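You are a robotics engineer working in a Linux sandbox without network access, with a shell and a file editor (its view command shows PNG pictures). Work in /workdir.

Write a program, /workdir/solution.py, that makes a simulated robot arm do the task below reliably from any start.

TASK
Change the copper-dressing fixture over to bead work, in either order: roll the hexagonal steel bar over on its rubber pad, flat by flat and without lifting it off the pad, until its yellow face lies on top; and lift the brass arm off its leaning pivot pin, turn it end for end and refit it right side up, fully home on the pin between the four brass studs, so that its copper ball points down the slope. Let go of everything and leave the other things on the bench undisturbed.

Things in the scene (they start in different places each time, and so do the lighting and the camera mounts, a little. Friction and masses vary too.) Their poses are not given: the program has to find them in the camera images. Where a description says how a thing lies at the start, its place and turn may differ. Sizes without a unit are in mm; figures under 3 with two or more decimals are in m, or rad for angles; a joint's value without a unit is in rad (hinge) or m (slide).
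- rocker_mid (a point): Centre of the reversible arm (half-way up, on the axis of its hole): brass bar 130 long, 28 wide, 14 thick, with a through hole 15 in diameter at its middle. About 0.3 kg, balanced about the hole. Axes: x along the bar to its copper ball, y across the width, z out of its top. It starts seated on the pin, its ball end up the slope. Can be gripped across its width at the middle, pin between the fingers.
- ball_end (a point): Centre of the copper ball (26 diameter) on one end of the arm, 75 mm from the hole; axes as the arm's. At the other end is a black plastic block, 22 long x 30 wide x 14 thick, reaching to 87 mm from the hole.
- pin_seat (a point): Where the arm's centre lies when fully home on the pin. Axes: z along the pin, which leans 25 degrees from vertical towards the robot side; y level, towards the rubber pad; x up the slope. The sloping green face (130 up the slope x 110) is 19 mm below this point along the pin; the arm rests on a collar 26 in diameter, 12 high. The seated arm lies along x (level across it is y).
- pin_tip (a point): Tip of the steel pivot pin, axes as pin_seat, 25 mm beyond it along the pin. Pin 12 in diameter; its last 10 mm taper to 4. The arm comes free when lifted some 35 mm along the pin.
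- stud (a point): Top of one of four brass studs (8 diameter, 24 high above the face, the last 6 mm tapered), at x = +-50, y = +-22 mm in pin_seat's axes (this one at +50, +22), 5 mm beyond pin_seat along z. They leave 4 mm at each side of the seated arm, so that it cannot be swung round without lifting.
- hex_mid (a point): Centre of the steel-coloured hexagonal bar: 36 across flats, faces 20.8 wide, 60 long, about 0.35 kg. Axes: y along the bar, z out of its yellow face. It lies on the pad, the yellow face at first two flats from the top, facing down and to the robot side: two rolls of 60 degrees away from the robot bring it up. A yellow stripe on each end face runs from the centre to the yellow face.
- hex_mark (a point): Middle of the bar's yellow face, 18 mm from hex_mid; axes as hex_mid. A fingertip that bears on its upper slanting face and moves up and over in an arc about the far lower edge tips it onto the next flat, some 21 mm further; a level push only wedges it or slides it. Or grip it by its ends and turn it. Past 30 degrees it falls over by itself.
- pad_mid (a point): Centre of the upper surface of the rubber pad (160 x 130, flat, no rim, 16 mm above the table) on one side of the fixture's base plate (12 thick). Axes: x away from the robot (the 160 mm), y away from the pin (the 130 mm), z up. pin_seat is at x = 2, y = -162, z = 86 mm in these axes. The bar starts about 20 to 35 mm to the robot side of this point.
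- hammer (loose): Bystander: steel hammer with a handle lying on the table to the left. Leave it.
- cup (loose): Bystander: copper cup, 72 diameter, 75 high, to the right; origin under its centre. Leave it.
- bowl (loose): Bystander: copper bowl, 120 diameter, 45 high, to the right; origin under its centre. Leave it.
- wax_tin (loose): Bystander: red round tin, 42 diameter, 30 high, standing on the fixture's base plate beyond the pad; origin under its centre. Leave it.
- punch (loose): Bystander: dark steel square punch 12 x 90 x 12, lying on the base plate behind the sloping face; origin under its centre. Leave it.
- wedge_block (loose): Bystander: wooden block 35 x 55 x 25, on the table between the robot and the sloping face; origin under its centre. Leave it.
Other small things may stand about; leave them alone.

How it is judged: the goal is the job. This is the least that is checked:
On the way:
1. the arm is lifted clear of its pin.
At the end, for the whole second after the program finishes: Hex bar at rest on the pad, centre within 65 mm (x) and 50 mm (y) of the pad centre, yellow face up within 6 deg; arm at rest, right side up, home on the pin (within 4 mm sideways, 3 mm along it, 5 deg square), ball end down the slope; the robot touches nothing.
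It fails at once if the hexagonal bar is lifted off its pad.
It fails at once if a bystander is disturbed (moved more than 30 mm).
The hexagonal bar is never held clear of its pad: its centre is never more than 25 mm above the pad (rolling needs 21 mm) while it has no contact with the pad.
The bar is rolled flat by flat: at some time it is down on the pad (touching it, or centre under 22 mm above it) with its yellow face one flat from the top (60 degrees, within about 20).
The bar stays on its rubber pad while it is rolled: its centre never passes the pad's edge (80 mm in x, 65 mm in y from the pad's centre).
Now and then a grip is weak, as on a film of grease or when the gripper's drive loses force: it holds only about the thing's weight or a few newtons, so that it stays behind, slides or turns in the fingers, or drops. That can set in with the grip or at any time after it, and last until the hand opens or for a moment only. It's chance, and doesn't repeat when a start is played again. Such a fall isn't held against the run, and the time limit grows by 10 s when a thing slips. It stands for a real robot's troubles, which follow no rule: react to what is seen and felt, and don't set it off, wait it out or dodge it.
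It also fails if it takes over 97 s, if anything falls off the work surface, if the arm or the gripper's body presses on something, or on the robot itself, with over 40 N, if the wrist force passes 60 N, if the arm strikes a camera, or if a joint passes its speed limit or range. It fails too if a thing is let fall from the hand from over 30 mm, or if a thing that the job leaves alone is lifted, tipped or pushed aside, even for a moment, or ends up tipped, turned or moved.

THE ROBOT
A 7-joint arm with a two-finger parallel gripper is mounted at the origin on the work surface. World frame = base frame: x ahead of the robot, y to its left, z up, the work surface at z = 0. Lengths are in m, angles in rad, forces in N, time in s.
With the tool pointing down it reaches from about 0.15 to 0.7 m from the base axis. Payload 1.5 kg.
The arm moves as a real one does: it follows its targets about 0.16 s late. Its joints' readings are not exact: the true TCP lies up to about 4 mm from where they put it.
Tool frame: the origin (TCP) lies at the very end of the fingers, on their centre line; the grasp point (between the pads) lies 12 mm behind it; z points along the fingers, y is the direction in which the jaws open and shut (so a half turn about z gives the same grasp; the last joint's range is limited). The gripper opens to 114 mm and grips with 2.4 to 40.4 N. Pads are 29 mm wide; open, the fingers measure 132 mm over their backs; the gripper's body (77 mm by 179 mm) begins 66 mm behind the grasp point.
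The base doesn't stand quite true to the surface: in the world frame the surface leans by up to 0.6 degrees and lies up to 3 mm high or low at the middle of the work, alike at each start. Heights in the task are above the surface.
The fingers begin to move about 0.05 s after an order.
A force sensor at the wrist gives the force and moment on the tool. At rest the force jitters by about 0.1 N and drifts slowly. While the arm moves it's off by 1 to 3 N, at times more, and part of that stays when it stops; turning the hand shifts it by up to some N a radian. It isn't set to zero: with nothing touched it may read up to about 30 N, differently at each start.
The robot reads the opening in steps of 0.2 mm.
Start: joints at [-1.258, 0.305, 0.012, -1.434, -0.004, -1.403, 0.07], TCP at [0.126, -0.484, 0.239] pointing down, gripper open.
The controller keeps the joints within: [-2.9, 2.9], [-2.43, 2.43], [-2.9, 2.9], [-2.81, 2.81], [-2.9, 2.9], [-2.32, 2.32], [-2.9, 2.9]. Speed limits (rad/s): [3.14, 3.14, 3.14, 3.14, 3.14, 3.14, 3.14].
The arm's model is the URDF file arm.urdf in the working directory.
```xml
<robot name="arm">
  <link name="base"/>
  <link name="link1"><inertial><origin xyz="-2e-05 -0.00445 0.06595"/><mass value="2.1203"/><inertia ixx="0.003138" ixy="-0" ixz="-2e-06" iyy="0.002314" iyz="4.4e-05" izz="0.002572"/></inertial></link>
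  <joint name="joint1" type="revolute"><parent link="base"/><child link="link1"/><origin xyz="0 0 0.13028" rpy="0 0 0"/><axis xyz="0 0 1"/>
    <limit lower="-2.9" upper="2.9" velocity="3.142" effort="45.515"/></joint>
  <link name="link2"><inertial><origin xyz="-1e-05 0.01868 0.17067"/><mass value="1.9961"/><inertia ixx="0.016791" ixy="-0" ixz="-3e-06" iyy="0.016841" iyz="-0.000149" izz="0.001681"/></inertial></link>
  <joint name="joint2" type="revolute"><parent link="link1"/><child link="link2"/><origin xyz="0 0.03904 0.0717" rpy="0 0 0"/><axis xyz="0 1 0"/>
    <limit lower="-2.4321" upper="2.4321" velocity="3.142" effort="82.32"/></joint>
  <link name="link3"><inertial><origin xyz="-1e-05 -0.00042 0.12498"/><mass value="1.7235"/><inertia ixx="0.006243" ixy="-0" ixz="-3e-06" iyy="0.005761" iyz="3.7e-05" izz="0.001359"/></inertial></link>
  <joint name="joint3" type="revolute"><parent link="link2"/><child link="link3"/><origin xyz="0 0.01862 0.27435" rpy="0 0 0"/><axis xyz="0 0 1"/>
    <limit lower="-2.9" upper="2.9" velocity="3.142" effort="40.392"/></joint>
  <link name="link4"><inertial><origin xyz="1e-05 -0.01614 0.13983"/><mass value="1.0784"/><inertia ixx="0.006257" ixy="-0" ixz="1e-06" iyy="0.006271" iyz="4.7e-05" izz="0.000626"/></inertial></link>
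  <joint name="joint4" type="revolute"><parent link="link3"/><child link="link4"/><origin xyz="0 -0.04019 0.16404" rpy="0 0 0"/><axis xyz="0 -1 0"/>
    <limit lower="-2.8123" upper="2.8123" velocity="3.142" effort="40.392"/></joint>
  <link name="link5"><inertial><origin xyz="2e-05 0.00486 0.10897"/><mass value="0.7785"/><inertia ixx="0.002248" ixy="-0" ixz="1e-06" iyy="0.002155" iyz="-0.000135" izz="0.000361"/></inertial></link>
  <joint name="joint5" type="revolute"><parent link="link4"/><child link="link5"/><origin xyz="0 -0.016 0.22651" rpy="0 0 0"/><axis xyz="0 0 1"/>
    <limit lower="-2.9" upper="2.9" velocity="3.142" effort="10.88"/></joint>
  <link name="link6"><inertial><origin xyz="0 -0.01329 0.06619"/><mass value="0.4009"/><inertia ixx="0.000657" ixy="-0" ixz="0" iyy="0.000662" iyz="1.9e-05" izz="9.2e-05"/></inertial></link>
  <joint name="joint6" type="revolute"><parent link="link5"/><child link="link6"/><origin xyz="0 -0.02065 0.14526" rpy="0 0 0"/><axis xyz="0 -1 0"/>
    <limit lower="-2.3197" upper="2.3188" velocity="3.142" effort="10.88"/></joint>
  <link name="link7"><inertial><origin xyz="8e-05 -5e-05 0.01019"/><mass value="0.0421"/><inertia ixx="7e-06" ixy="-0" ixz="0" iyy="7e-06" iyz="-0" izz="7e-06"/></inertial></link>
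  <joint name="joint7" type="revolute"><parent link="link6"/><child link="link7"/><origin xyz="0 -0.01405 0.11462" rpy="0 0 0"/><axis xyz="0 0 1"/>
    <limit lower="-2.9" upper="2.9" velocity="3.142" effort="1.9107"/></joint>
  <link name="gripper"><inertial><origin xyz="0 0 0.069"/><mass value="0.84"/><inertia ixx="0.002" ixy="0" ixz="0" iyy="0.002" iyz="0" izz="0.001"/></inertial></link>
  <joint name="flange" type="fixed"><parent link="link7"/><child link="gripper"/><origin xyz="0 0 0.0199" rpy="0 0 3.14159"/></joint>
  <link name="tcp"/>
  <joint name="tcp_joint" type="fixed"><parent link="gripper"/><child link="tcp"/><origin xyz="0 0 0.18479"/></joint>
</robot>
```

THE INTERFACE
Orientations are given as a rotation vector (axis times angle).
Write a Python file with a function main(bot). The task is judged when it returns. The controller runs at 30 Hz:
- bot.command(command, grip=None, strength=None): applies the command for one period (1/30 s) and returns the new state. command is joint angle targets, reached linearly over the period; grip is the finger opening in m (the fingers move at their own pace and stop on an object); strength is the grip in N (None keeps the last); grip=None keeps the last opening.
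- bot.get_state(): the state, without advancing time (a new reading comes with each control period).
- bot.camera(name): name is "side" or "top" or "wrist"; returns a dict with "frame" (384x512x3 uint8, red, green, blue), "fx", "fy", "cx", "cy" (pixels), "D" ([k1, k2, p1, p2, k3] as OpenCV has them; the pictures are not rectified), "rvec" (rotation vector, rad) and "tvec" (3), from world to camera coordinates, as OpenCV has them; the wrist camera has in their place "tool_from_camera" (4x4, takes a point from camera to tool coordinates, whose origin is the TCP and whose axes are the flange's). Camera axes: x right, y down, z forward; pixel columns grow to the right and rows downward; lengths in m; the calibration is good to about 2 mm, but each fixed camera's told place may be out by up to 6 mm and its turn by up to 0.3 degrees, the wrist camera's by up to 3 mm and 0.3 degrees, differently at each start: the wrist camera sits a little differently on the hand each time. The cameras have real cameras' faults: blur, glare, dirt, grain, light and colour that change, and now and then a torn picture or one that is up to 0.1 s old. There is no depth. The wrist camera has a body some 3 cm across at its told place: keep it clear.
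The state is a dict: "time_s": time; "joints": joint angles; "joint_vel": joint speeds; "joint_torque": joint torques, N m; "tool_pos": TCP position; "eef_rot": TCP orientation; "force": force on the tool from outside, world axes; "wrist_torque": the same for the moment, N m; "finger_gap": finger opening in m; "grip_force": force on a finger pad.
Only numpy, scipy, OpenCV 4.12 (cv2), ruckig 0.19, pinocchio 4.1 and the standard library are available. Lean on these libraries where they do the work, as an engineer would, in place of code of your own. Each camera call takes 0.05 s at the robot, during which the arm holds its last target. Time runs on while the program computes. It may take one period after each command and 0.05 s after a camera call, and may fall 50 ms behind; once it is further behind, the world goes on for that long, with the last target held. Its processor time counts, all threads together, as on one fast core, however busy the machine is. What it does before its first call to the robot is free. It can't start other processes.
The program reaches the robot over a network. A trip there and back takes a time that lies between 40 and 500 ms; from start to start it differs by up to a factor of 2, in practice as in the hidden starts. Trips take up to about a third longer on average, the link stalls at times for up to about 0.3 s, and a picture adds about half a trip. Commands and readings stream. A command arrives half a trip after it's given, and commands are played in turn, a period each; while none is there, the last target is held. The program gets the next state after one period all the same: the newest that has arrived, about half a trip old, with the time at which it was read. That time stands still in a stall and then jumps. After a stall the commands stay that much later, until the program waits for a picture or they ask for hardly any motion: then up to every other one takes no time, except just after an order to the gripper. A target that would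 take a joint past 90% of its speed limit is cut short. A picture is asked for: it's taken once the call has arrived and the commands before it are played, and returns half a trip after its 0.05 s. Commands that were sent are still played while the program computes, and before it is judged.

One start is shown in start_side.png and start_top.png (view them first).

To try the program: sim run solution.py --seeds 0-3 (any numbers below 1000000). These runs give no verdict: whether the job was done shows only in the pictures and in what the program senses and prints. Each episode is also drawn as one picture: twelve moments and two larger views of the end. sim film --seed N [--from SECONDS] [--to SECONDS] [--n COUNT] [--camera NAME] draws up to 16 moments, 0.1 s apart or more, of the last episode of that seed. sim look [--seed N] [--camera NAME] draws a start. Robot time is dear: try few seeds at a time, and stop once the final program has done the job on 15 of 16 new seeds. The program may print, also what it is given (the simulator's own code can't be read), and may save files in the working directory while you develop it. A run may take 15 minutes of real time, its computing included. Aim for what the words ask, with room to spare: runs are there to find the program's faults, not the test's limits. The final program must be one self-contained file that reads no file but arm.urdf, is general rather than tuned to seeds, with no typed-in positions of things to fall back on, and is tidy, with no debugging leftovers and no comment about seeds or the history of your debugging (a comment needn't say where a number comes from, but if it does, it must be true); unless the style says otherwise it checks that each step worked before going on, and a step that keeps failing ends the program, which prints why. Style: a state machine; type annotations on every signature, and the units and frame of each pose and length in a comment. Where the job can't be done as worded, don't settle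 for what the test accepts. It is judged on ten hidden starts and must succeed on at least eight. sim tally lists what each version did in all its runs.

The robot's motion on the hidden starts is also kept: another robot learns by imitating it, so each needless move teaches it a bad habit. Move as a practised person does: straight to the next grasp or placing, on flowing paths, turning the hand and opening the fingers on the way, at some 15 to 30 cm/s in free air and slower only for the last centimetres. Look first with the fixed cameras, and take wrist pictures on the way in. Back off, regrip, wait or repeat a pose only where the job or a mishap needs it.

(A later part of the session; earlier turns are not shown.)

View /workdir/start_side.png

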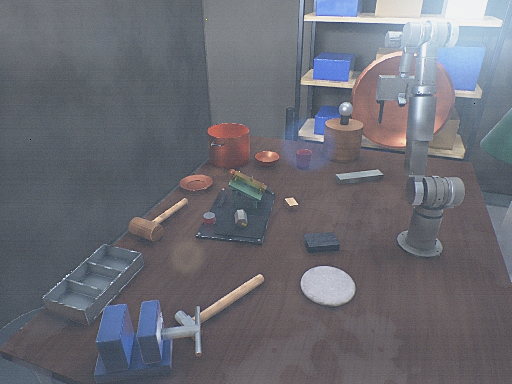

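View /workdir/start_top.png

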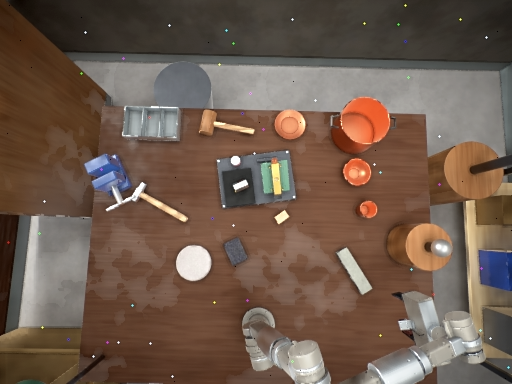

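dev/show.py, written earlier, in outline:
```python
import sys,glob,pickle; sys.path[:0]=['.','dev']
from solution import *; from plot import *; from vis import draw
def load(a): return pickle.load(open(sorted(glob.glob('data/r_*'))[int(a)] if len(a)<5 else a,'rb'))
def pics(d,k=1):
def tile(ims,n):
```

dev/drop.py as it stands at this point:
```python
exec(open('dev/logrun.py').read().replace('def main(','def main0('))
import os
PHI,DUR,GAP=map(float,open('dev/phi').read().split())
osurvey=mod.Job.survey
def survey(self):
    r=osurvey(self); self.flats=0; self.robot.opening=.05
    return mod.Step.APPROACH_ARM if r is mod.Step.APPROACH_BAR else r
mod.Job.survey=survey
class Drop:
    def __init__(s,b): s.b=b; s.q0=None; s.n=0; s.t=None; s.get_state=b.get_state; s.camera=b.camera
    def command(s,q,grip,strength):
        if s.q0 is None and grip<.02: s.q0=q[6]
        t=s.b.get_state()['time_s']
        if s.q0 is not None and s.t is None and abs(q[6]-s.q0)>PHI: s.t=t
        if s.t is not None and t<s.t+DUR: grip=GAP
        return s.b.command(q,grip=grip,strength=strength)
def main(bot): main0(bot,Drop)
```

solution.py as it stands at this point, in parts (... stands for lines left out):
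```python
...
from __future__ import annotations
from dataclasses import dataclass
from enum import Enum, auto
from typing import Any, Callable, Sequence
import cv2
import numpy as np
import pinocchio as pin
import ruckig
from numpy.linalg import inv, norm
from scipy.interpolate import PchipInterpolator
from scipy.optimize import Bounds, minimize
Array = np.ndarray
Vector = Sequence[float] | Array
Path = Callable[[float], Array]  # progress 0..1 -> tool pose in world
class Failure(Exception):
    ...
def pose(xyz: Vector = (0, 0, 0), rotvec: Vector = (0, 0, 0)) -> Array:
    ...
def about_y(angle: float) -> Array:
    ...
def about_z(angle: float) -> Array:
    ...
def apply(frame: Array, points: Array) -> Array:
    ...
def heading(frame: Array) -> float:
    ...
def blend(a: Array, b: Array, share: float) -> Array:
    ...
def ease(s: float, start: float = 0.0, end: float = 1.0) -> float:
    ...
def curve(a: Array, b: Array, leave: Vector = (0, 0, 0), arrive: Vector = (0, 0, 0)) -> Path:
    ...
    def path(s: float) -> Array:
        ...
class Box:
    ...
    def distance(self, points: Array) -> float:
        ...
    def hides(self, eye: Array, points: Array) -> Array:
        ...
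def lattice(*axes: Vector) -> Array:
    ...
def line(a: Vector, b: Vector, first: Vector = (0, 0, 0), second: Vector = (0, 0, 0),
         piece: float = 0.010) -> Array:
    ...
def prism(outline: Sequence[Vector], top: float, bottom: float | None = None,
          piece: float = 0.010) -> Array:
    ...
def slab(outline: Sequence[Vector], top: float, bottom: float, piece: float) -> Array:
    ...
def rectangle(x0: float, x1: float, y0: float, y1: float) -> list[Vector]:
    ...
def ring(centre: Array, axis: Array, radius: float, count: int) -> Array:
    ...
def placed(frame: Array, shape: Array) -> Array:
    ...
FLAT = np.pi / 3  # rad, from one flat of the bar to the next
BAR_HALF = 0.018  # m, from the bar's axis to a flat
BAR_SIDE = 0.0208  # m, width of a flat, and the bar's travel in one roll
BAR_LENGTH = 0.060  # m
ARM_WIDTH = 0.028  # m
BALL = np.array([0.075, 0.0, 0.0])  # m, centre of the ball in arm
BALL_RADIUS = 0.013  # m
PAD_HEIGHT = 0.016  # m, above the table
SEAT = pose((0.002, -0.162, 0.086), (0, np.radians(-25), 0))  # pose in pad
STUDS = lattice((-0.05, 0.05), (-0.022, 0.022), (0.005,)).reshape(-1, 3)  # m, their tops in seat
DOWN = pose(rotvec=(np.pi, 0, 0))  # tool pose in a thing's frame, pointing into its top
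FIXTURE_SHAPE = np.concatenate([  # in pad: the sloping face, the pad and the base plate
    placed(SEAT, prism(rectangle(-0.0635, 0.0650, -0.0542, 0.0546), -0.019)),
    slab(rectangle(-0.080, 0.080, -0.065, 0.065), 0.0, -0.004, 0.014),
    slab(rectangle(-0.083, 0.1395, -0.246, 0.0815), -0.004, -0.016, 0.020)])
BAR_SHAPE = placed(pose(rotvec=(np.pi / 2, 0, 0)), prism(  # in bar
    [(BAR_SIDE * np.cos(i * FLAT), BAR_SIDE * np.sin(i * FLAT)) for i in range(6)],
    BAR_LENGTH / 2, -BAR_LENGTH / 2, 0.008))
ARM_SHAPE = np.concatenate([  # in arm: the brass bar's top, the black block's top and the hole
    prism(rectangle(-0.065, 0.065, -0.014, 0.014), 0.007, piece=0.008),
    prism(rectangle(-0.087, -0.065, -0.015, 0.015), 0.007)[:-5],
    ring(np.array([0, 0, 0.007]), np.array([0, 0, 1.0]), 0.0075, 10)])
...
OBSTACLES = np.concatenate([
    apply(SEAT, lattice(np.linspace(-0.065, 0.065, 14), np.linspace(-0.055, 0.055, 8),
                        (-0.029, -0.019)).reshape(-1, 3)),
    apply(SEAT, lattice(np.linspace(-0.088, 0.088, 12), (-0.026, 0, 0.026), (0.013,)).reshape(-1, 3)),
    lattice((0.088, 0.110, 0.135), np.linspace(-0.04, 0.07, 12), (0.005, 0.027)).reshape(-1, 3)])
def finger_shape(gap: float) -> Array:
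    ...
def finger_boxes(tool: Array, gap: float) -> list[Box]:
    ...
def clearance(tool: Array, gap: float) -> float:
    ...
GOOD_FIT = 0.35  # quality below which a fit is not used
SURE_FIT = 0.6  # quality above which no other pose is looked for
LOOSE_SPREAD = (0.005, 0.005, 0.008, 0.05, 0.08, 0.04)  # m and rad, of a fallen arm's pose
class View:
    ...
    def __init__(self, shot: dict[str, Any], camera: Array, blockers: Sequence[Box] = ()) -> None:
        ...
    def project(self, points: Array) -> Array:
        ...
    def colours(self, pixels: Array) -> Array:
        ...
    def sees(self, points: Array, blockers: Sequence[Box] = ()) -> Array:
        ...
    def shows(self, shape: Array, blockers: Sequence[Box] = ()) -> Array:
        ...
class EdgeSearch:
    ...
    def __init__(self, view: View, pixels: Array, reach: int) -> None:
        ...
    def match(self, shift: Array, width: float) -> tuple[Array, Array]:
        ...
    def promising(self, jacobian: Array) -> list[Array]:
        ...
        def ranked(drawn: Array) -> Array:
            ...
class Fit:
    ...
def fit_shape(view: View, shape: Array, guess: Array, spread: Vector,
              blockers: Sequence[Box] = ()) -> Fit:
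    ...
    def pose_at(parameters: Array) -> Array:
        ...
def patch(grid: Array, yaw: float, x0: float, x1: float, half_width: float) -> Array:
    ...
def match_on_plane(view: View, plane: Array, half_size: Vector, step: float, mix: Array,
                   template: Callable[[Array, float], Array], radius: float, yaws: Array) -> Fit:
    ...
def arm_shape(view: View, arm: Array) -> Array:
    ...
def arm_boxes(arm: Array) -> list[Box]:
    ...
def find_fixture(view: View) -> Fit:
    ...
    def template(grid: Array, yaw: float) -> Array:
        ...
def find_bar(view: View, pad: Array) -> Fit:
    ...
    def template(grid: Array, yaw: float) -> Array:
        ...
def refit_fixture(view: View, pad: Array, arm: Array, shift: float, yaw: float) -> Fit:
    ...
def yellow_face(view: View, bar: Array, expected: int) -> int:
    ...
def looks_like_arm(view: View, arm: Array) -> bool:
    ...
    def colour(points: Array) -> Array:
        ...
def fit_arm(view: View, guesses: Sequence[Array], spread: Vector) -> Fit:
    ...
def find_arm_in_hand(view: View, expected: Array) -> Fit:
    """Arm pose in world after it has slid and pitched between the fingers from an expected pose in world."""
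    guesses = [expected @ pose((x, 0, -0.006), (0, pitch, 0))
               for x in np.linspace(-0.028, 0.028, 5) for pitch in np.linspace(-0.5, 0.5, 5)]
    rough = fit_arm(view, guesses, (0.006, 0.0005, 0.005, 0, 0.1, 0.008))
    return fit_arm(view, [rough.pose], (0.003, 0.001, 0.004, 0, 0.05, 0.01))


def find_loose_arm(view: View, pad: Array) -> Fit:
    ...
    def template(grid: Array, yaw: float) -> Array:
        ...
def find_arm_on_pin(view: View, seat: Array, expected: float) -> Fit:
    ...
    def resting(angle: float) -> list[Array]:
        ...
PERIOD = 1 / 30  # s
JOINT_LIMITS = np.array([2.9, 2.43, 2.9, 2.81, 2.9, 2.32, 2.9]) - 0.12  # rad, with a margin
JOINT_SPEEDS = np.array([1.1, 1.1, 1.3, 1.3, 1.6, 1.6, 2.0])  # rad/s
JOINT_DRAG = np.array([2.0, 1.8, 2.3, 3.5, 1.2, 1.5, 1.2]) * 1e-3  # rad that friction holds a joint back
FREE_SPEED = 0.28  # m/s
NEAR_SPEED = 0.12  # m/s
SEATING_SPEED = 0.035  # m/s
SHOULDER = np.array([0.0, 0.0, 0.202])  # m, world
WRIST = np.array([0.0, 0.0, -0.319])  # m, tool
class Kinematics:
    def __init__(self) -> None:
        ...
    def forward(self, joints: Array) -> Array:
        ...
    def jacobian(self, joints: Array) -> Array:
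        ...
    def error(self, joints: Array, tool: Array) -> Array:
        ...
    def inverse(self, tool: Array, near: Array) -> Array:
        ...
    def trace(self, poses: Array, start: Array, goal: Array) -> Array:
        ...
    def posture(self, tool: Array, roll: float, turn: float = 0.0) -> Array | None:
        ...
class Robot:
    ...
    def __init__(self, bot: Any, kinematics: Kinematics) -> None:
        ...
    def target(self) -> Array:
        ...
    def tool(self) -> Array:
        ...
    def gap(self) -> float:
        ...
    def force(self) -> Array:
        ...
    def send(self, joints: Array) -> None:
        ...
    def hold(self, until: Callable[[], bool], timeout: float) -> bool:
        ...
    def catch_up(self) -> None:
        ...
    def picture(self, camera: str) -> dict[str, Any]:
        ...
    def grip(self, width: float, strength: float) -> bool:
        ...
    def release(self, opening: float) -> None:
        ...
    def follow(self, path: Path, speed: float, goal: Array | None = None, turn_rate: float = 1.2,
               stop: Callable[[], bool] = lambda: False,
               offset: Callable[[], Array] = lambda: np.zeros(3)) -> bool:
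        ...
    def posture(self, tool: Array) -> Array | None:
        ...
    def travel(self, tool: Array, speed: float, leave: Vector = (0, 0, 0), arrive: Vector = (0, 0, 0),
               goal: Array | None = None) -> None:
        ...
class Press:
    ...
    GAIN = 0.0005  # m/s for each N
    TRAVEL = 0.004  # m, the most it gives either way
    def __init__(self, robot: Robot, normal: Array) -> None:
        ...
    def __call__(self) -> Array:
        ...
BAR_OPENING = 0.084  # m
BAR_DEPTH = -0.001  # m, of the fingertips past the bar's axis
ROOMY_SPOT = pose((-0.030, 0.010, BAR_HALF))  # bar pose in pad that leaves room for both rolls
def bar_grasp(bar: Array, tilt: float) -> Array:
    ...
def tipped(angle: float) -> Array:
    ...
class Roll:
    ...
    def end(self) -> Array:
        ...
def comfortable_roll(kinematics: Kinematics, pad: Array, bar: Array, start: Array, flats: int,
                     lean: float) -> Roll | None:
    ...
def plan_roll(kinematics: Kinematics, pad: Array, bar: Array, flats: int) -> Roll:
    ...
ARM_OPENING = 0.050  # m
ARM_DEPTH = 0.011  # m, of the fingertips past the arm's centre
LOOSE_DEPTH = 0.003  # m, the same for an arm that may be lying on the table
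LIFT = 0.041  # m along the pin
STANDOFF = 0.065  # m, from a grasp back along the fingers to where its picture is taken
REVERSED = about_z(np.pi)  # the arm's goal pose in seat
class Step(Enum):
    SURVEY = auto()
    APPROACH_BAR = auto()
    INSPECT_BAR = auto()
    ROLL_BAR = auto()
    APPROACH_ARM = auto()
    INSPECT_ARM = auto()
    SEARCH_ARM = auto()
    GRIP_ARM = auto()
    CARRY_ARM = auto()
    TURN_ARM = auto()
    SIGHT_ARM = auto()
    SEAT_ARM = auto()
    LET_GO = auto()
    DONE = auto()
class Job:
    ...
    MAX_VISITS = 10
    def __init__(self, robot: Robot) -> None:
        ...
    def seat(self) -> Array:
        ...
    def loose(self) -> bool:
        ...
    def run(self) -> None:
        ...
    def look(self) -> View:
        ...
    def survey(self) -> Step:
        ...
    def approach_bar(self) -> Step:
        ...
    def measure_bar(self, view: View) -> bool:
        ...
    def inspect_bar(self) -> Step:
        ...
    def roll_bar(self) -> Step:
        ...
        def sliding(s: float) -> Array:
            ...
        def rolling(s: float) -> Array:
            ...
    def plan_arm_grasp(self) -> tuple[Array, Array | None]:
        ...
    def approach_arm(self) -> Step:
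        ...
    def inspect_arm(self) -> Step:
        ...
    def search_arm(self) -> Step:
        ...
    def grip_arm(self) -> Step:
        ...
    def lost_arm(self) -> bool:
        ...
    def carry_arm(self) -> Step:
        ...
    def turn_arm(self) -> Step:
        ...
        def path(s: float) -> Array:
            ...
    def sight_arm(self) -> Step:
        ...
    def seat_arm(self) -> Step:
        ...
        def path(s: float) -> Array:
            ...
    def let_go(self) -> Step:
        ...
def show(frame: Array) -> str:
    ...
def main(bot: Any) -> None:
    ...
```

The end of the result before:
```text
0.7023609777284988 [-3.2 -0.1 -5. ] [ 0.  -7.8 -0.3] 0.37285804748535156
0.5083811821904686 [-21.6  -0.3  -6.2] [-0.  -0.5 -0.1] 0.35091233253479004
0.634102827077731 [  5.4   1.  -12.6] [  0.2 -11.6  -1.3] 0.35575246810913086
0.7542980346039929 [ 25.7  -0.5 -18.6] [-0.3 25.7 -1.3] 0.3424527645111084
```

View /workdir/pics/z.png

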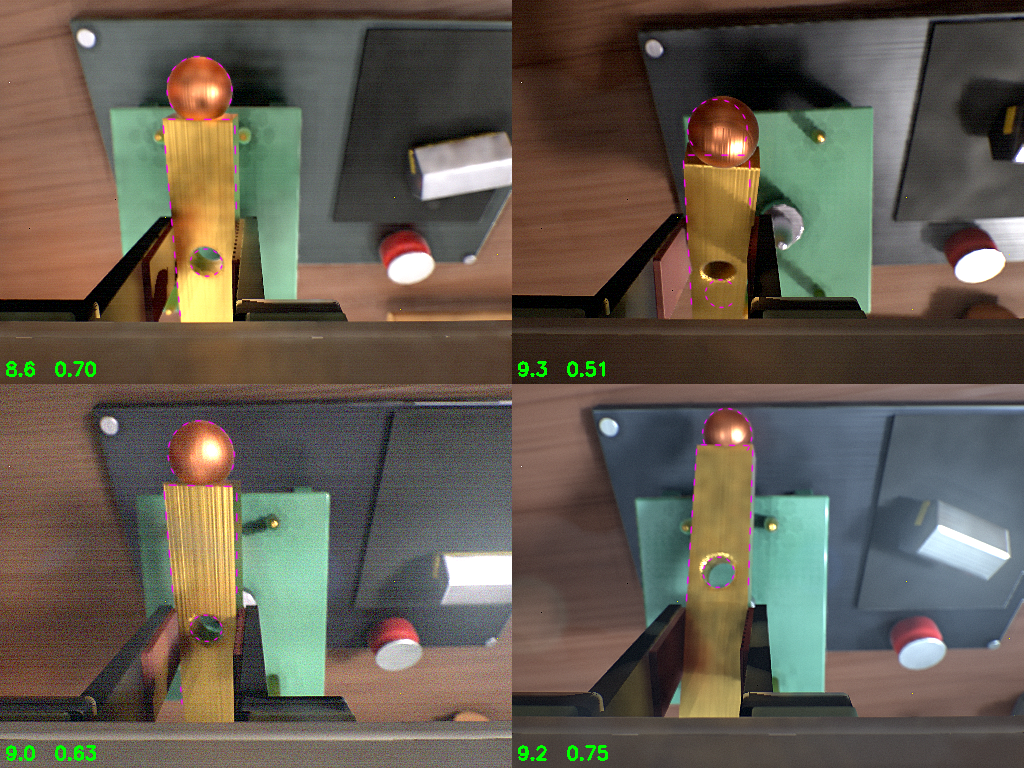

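```bash
cd /workdir; python - <<'E'
s=open('solution.py').read()
s=s.replace("""pose((x, 0, -0.006), (0, pitch, 0))
               for x in np.linspace(-0.028, 0.028, 5) for pitch in np.linspace(-0.5, 0.5, 5)]
    rough = fit_arm(view, guesses, (0.006, 0.0005, 0.005, 0, 0.1, 0.008))""","""pose((x, 0, -0.005 - 0.015 * abs(pitch)), (0, pitch, 0))
               for x in np.linspace(-0.028, 0.028, 5) for pitch in np.linspace(-0.75, 0.75, 7)]
    rough = fit_arm(view, guesses, (0.006, 0.001, 0.006, 0, 0.1, 0.015))""")
open('solution.py','w').write(s)
import sys,time; sys.path.insert(0,'/workdir/dev')
from show import *
for a in ('-4','-3','-2','-1'):
    d=load(a); f=[f for f in d['fits'] if f[0]==3][1]; v=View(d['pics'][3],inv(f[1]),[Box(*b) for b in f[2]])
    t=time.time(); r=find_arm_in_hand(v,f[4]); print(r.quality,show(inv(f[4])@r.pose),time.time()-t)
E
for c in "1.0 0.3 .0292 5" "3.12 0.3 .0292 7" "0.5 1.0 .033 8" "2.0 1.0 .033 9"; do set -- $c; echo $1 $2 $3 > dev/phi; timeout 900 sim run dev/drop.py --seeds $4 | grep -v "fixture "; done
```

```text
0.7279444510108597 [-2.7  0.9 -7.9] [  0.1 -10.5  -1.1] 0.47423291206359863
0.509403184771305 [-21.6  -0.3  -6.1] [ 0.  -0.5 -0.1] 0.4792656898498535
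0.6388949850759145 [  5.4   1.1 -12.6] [  0.2 -11.7  -1.5] 0.45716023445129395
0.7523938870014487 [ 25.6  -0.4 -19.1] [-0.2 25.4 -1.4] 0.5044467449188232
seed 5: ran (18.71 s, 0.97 s of it while the program computed)
  peaks (forces smoothed over 0.04 s; joint_speed as a share of its limit): {'wrist_N': 12.64, 'joint_speed': 0.76}
  printed:
      0.0 s  SURVEY
      top 0.87 0.87 0.95 [599.6 218.1  16. ] [ 0.  -0.  -5.2] [-8. 20. 18.] [ 0. -0. -9.] [ 0.8 -2.7  1.3] [0.1 0.1 0.1]
      0.5 s  APPROACH_ARM
      3.8 s  INSPECT_ARM
      arm 0.75 [-1.9  0.6  0.5] [ 0.  -0.1 -0.1]
      4.3 s  GRIP_ARM
      5.8 s  TURN_ARM
      8.2 s  SIGHT_ARM
      held 0.31 [-2.5 -1.1 -0.1] [-0.   0.  -0.2] [ -3.2 -26.6  41.7] [  2.   2. 177.]
      slipped 0.73 [-14.2  -1.6  -2.4] [  0.4 -17.7  -3.1] [  8.4 -26.8  39.1] [ 28.7   1.9 171.6]
      9.0 s  TURN_ARM
     10.8 s  SIGHT_ARM
      held 0.42 [-2.5  0.4  0.1] [-0.  -0.1  0.5] [  3.3 -14.3  45.1] [  1.   -0.4 179.5]
      slipped 0.71 [  3.2   2.7 -14.3] [  0.4 -17.1  -1.7] [ -2.6 -16.4  30.8] [2.730e+01 1.000e-01 1.752e+02]
     11.5 s  TURN_ARM
     13.3 s  SIGHT_ARM
      held 0.7 [-0.1 -0.2 -0. ] [-0.  -0.   0.3] [-0.3 -0.1 39.4] [-8.000e-01  1.000e-01 -1.796e+02]
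     13.9 s  SEAT_ARM
      left 2.1 [-11.   -0.2   8.2]
     15.8 s  LET_GO
     16.9 s  INSPECT_ARM
      arm 0.83 [-1.9 -0.4  1.4] [ 1.000e-01 -0.000e+00 -1.763e+02]
      bar 0.7 [-6.1 22.3 18.2] [ 0.  -0.  -9.5] [1.5 2.6 0.2] [ 0.  -0.  -0.5]
    Done: the yellow face is up and the arm is home with its ball down the slope.
    data/r_226253683.pkl
seed 5 drawn, picture: /workdir/pics/film_16_5.png
1 run
seed 7: ran (20.17 s, 2.39 s of it while the program computed)
  peaks (forces smoothed over 0.04 s; joint_speed as a share of its limit): {'wrist_N': 5.32, 'joint_speed': 0.65}
  printed:
      0.0 s  SURVEY
      top 0.87 0.92 0.89 [540.4 251.5  16. ] [ 0.  -0.  -5.5] [  0. -12.  18.] [  0.  -0. -24.] [-0.3 -0.1 -0.1] [-0. -0. -0.]
      0.6 s  APPROACH_ARM
      3.9 s  INSPECT_ARM
      arm 0.85 [-1.2  0.3  0.8] [ 0.  -0.   0.1]
      4.6 s  GRIP_ARM
      6.2 s  TURN_ARM
      8.6 s  SIGHT_ARM
      held 0.0 [507.7 142.4  84.5] [  37.1   -1.9 -170.1] [-509.2 -143.7  125.1] [ 1.1 24.7  5.8]
      slipped 0.82 [ 43.   -1.  -26.2] [-0.3 22.8 -1.8] [-44.4  -1.4  13.2] [-3.520e+01 -1.000e-01  1.747e+02]
      9.3 s  TURN_ARM
     11.1 s  SIGHT_ARM
      held 0.41 [-0.1 -0.4 -0.2] [0.  0.  0.1] [-0.6  1.2 41.6] [  -0.5    1.3 -179.7]
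      slipped 0.79 [-3.8  0.1 -9.9] [ 0.2 17.   1.4] [ 3.1  0.8 31.8] [  25.9    1.  -176.7]
     11.9 s  TURN_ARM
     13.5 s  SIGHT_ARM
      held 0.34 [ 0.5 -0.4 -0. ] [-0.  -0.   0.1] [ 0.4 -0.5 40.8] [ 1.0e-01 -2.0e-01  1.8e+02]
      slipped 0.73 [ -1.9  -0.  -13.6] [ 0.  11.1 -0.2] [ 2.7 -0.9 27.2] [-17.4  -0.2 178.9]
     14.2 s  TURN_ARM
     15.6 s  SIGHT_ARM
      held 0.32 [-0.2 -1.1 -0.1] [ 0.   0.  -0.3] [-0.6  1.6 41.6] [-2.000e-01 -1.000e-01  1.798e+02]
      slipped 0.72 [ -5.   -0.7 -11.8] [ 0.  13.4  0.3] [ 4.3  1.1 30. ] [ 2.120e+01  1.000e-01 -1.784e+02]
     16.2 s  TURN_ARM
     17.7 s  SIGHT_ARM
      held 0.31 [ 0.2 -0.5 -0. ] [0.  0.1 0.2] [ 0.1  0.1 41.4] [ 4.000e-01  1.000e-01 -1.797e+02]
      slipped 0.71 [ -0.4   0.6 -20.5] [-0.1 14.5 -0.4] [ 0.8 -1.  21. ] [-23.   -0.2 178.2]
     18.3 s  TURN_ARM
    Stopped: a move would take a joint out of its range.
    data/r_226296136.pkl
seed 7 drawn, picture: /workdir/pics/film_17_7.png
1 run
seed 8: ran (52.21 s, 3.49 s of it while the program computed)
  peaks (forces smoothed over 0.04 s; joint_speed as a share of its limit): {'wrist_N': 7.99, 'joint_speed': 0.81}
  printed:
      0.0 s  SURVEY
      top 0.84 0.92 0.96 [464.3 139.5  16. ] [0.  0.  6.5] [-6.  0. 18.] [ 0.  0. -0.] [-0.6  0.2  0.2] [-0.   0.   0.1]
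      0.5 s  APPROACH_ARM
      3.5 s  INSPECT_ARM
      arm 0.88 [-1.9  0.2  0.5] [ 0.  -0.1 -0.1]
      4.1 s  GRIP_ARM
      5.7 s  TURN_ARM
      7.8 s  LET_GO
      8.7 s  INSPECT_ARM
      arm 0.0 [-474.8   73.7  106.2] [-1.1 24.5 -6.5]
      arm 0.0 [-475.1   73.2  105.9] [-1.  24.5 -6.5]
      9.3 s  SEARCH_ARM
      loose 0.6 [-112.6 -139.8  -62.9] [  3.4  -6.9 153.8]
     12.2 s  APPROACH_ARM
     14.2 s  INSPECT_ARM
      arm 0.25 [-167.2   18.4  -79.8] [ 39.3   0.3 145.5]
      arm 0.22 [-168.2    8.4  -86.2] [ 42.   -1.6 148.7]
     14.9 s  SEARCH_ARM
      loose 0.49 [ -88.6 -141.3   42.7] [-30.8  11.2 152.7]
     16.9 s  APPROACH_ARM
     18.9 s  INSPECT_ARM
      arm 0.5 [-97.1  19.4  -2.4] [  9.5  18.3 155.5]
     19.4 s  GRIP_ARM
     22.4 s  LET_GO
     23.5 s  INSPECT_ARM
      arm 0.42 [-97.3  19.   -6.7] [  8.   17.3 155.6]
      arm 0.4 [-101.3    9.5   -7.1] [  5.9  19.7 155.9]
     24.1 s  SEARCH_ARM
      loose 0.53 [-119.3 -133.3  -29.1] [  7.7  27.6 -30.5]
     26.1 s  APPROACH_ARM
     28.0 s  INSPECT_ARM
      arm 0.0 [-480.    79.2  105.9] [-0.5 24.2 -6.9]
      arm 0.0 [-480.3   79.7  105. ] [-0.6 24.1 -7. ]
     28.5 s  SEARCH_ARM
      loose 0.54 [-121.  -133.1  -31.8] [  8.4  28.7 -30.7]
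     30.4 s  APPROACH_ARM
     32.4 s  INSPECT_ARM
      arm 0.0 [-478.7   77.1  108.4] [-0.4 24.5 -6.7]
      arm 0.0 [-477.8   79.6  108.9] [-0.6 24.6 -7. ]
     33.0 s  SEARCH_ARM
      loose 0.54 [-120.8 -133.1  -32.8] [  6.9  25.8 -30.5]
     34.8 s  APPROACH_ARM
     36.8 s  INSPECT_ARM
      arm 0.0 [-479.8   79.4  107. ] [-0.5 24.6 -6.7]
      arm 0.0 [-480.6   82.7  106. ] [-0.6 24.5 -7.1]
     37.3 s  SEARCH_ARM
      loose 0.53 [-120.7 -132.6  -32.1] [  7.1  27.9 -30.5]
     39.2 s  APPROACH_ARM
     41.1 s  INSPECT_ARM
      arm 0.0 [-478.6   81.3  109.6] [-0.7 24.9 -6.8]
      arm 0.0 [-478.3   81.4  110.7] [-0.7 25.1 -6.8]
     42.6 s  SEARCH_ARM
      loose 0.52 [-119.9 -132.4  -31.2] [  7.4  26.9 -30. ]
     44.5 s  APPROACH_ARM
     46.4 s  INSPECT_ARM
      arm 0.0 [-477.2   78.5  109.7] [-0.6 24.8 -6.8]
      arm 0.0 [-478.8   80.4  107.6] [-0.8 24.5 -7.1]
     47.0 s  SEARCH_ARM
      loose 0.53 [-121.  -132.8  -32.7] [  7.4  27.5 -30.5]
     48.9 s  APPROACH_ARM
    Stopped: INSPECT_ARM was tried 10 times without getting on.
    data/r_226385819.pkl
seed 8 drawn, picture: /workdir/pics/film_18_8.png
1 run
seed 9: ran (14.75 s, 0.62 s of it while the program computed)
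  peaks (forces smoothed over 0.04 s; joint_speed as a share of its limit): {'wrist_N': 4.3, 'joint_speed': 0.82}
  printed:
      0.0 s  SURVEY
      top 0.67 0.91 0.93 [563.8  95.2  16. ] [0.  0.  7.8] [ 40. -10.  18.] [  0.  -0. -18.] [ 1.4 -0.4  0.1] [0.  0.1 0. ]
      0.6 s  APPROACH_ARM
      3.4 s  INSPECT_ARM
      arm 0.79 [-2.1  0.2 -0.4] [ 0.  -0.2  0.1]
      3.9 s  GRIP_ARM
      5.5 s  TURN_ARM
      7.8 s  SIGHT_ARM
      8.4 s  LET_GO
      9.3 s  INSPECT_ARM
      arm 0.0 [-554.7  138.7  152.1] [-0.8 25.2 -6.9]
      arm 0.0 [-554.3  139.5  153.5] [-0.8 25.3 -6.9]
     10.1 s  SEARCH_ARM
      loose 0.44 [-121.9 -280.4   35.8] [  17.5    5.9 -126. ]
    Stopped: the arm is not to be seen on or near the fixture.
    data/r_226416277.pkl
seed 9 drawn, picture: /workdir/pics/film_19_9.png
1 run
```

```bash
cd /workdir; python - <<'E'
import sys; sys.path.insert(0,'dev')
from show import *
ds=[load(a) for a in ('-4','-3','-2','-1')]
for d in ds:
    d['fits']=[[f for f in d['fits'] if f[0]==i][-1] for i in sorted({f[0] for f in d['fits']})]
P=[pics(d) for d in ds]
cv2.imwrite('pics/z.png',tile(P[0][3:6]+P[1][3:8]+[P[2][i] for i in (3,5,6,8,9,10)]+[P[3][i] for i in (4,6)],4))
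E
```

View /workdir/pics/z.png

View /workdir/pics/film_18_8.png

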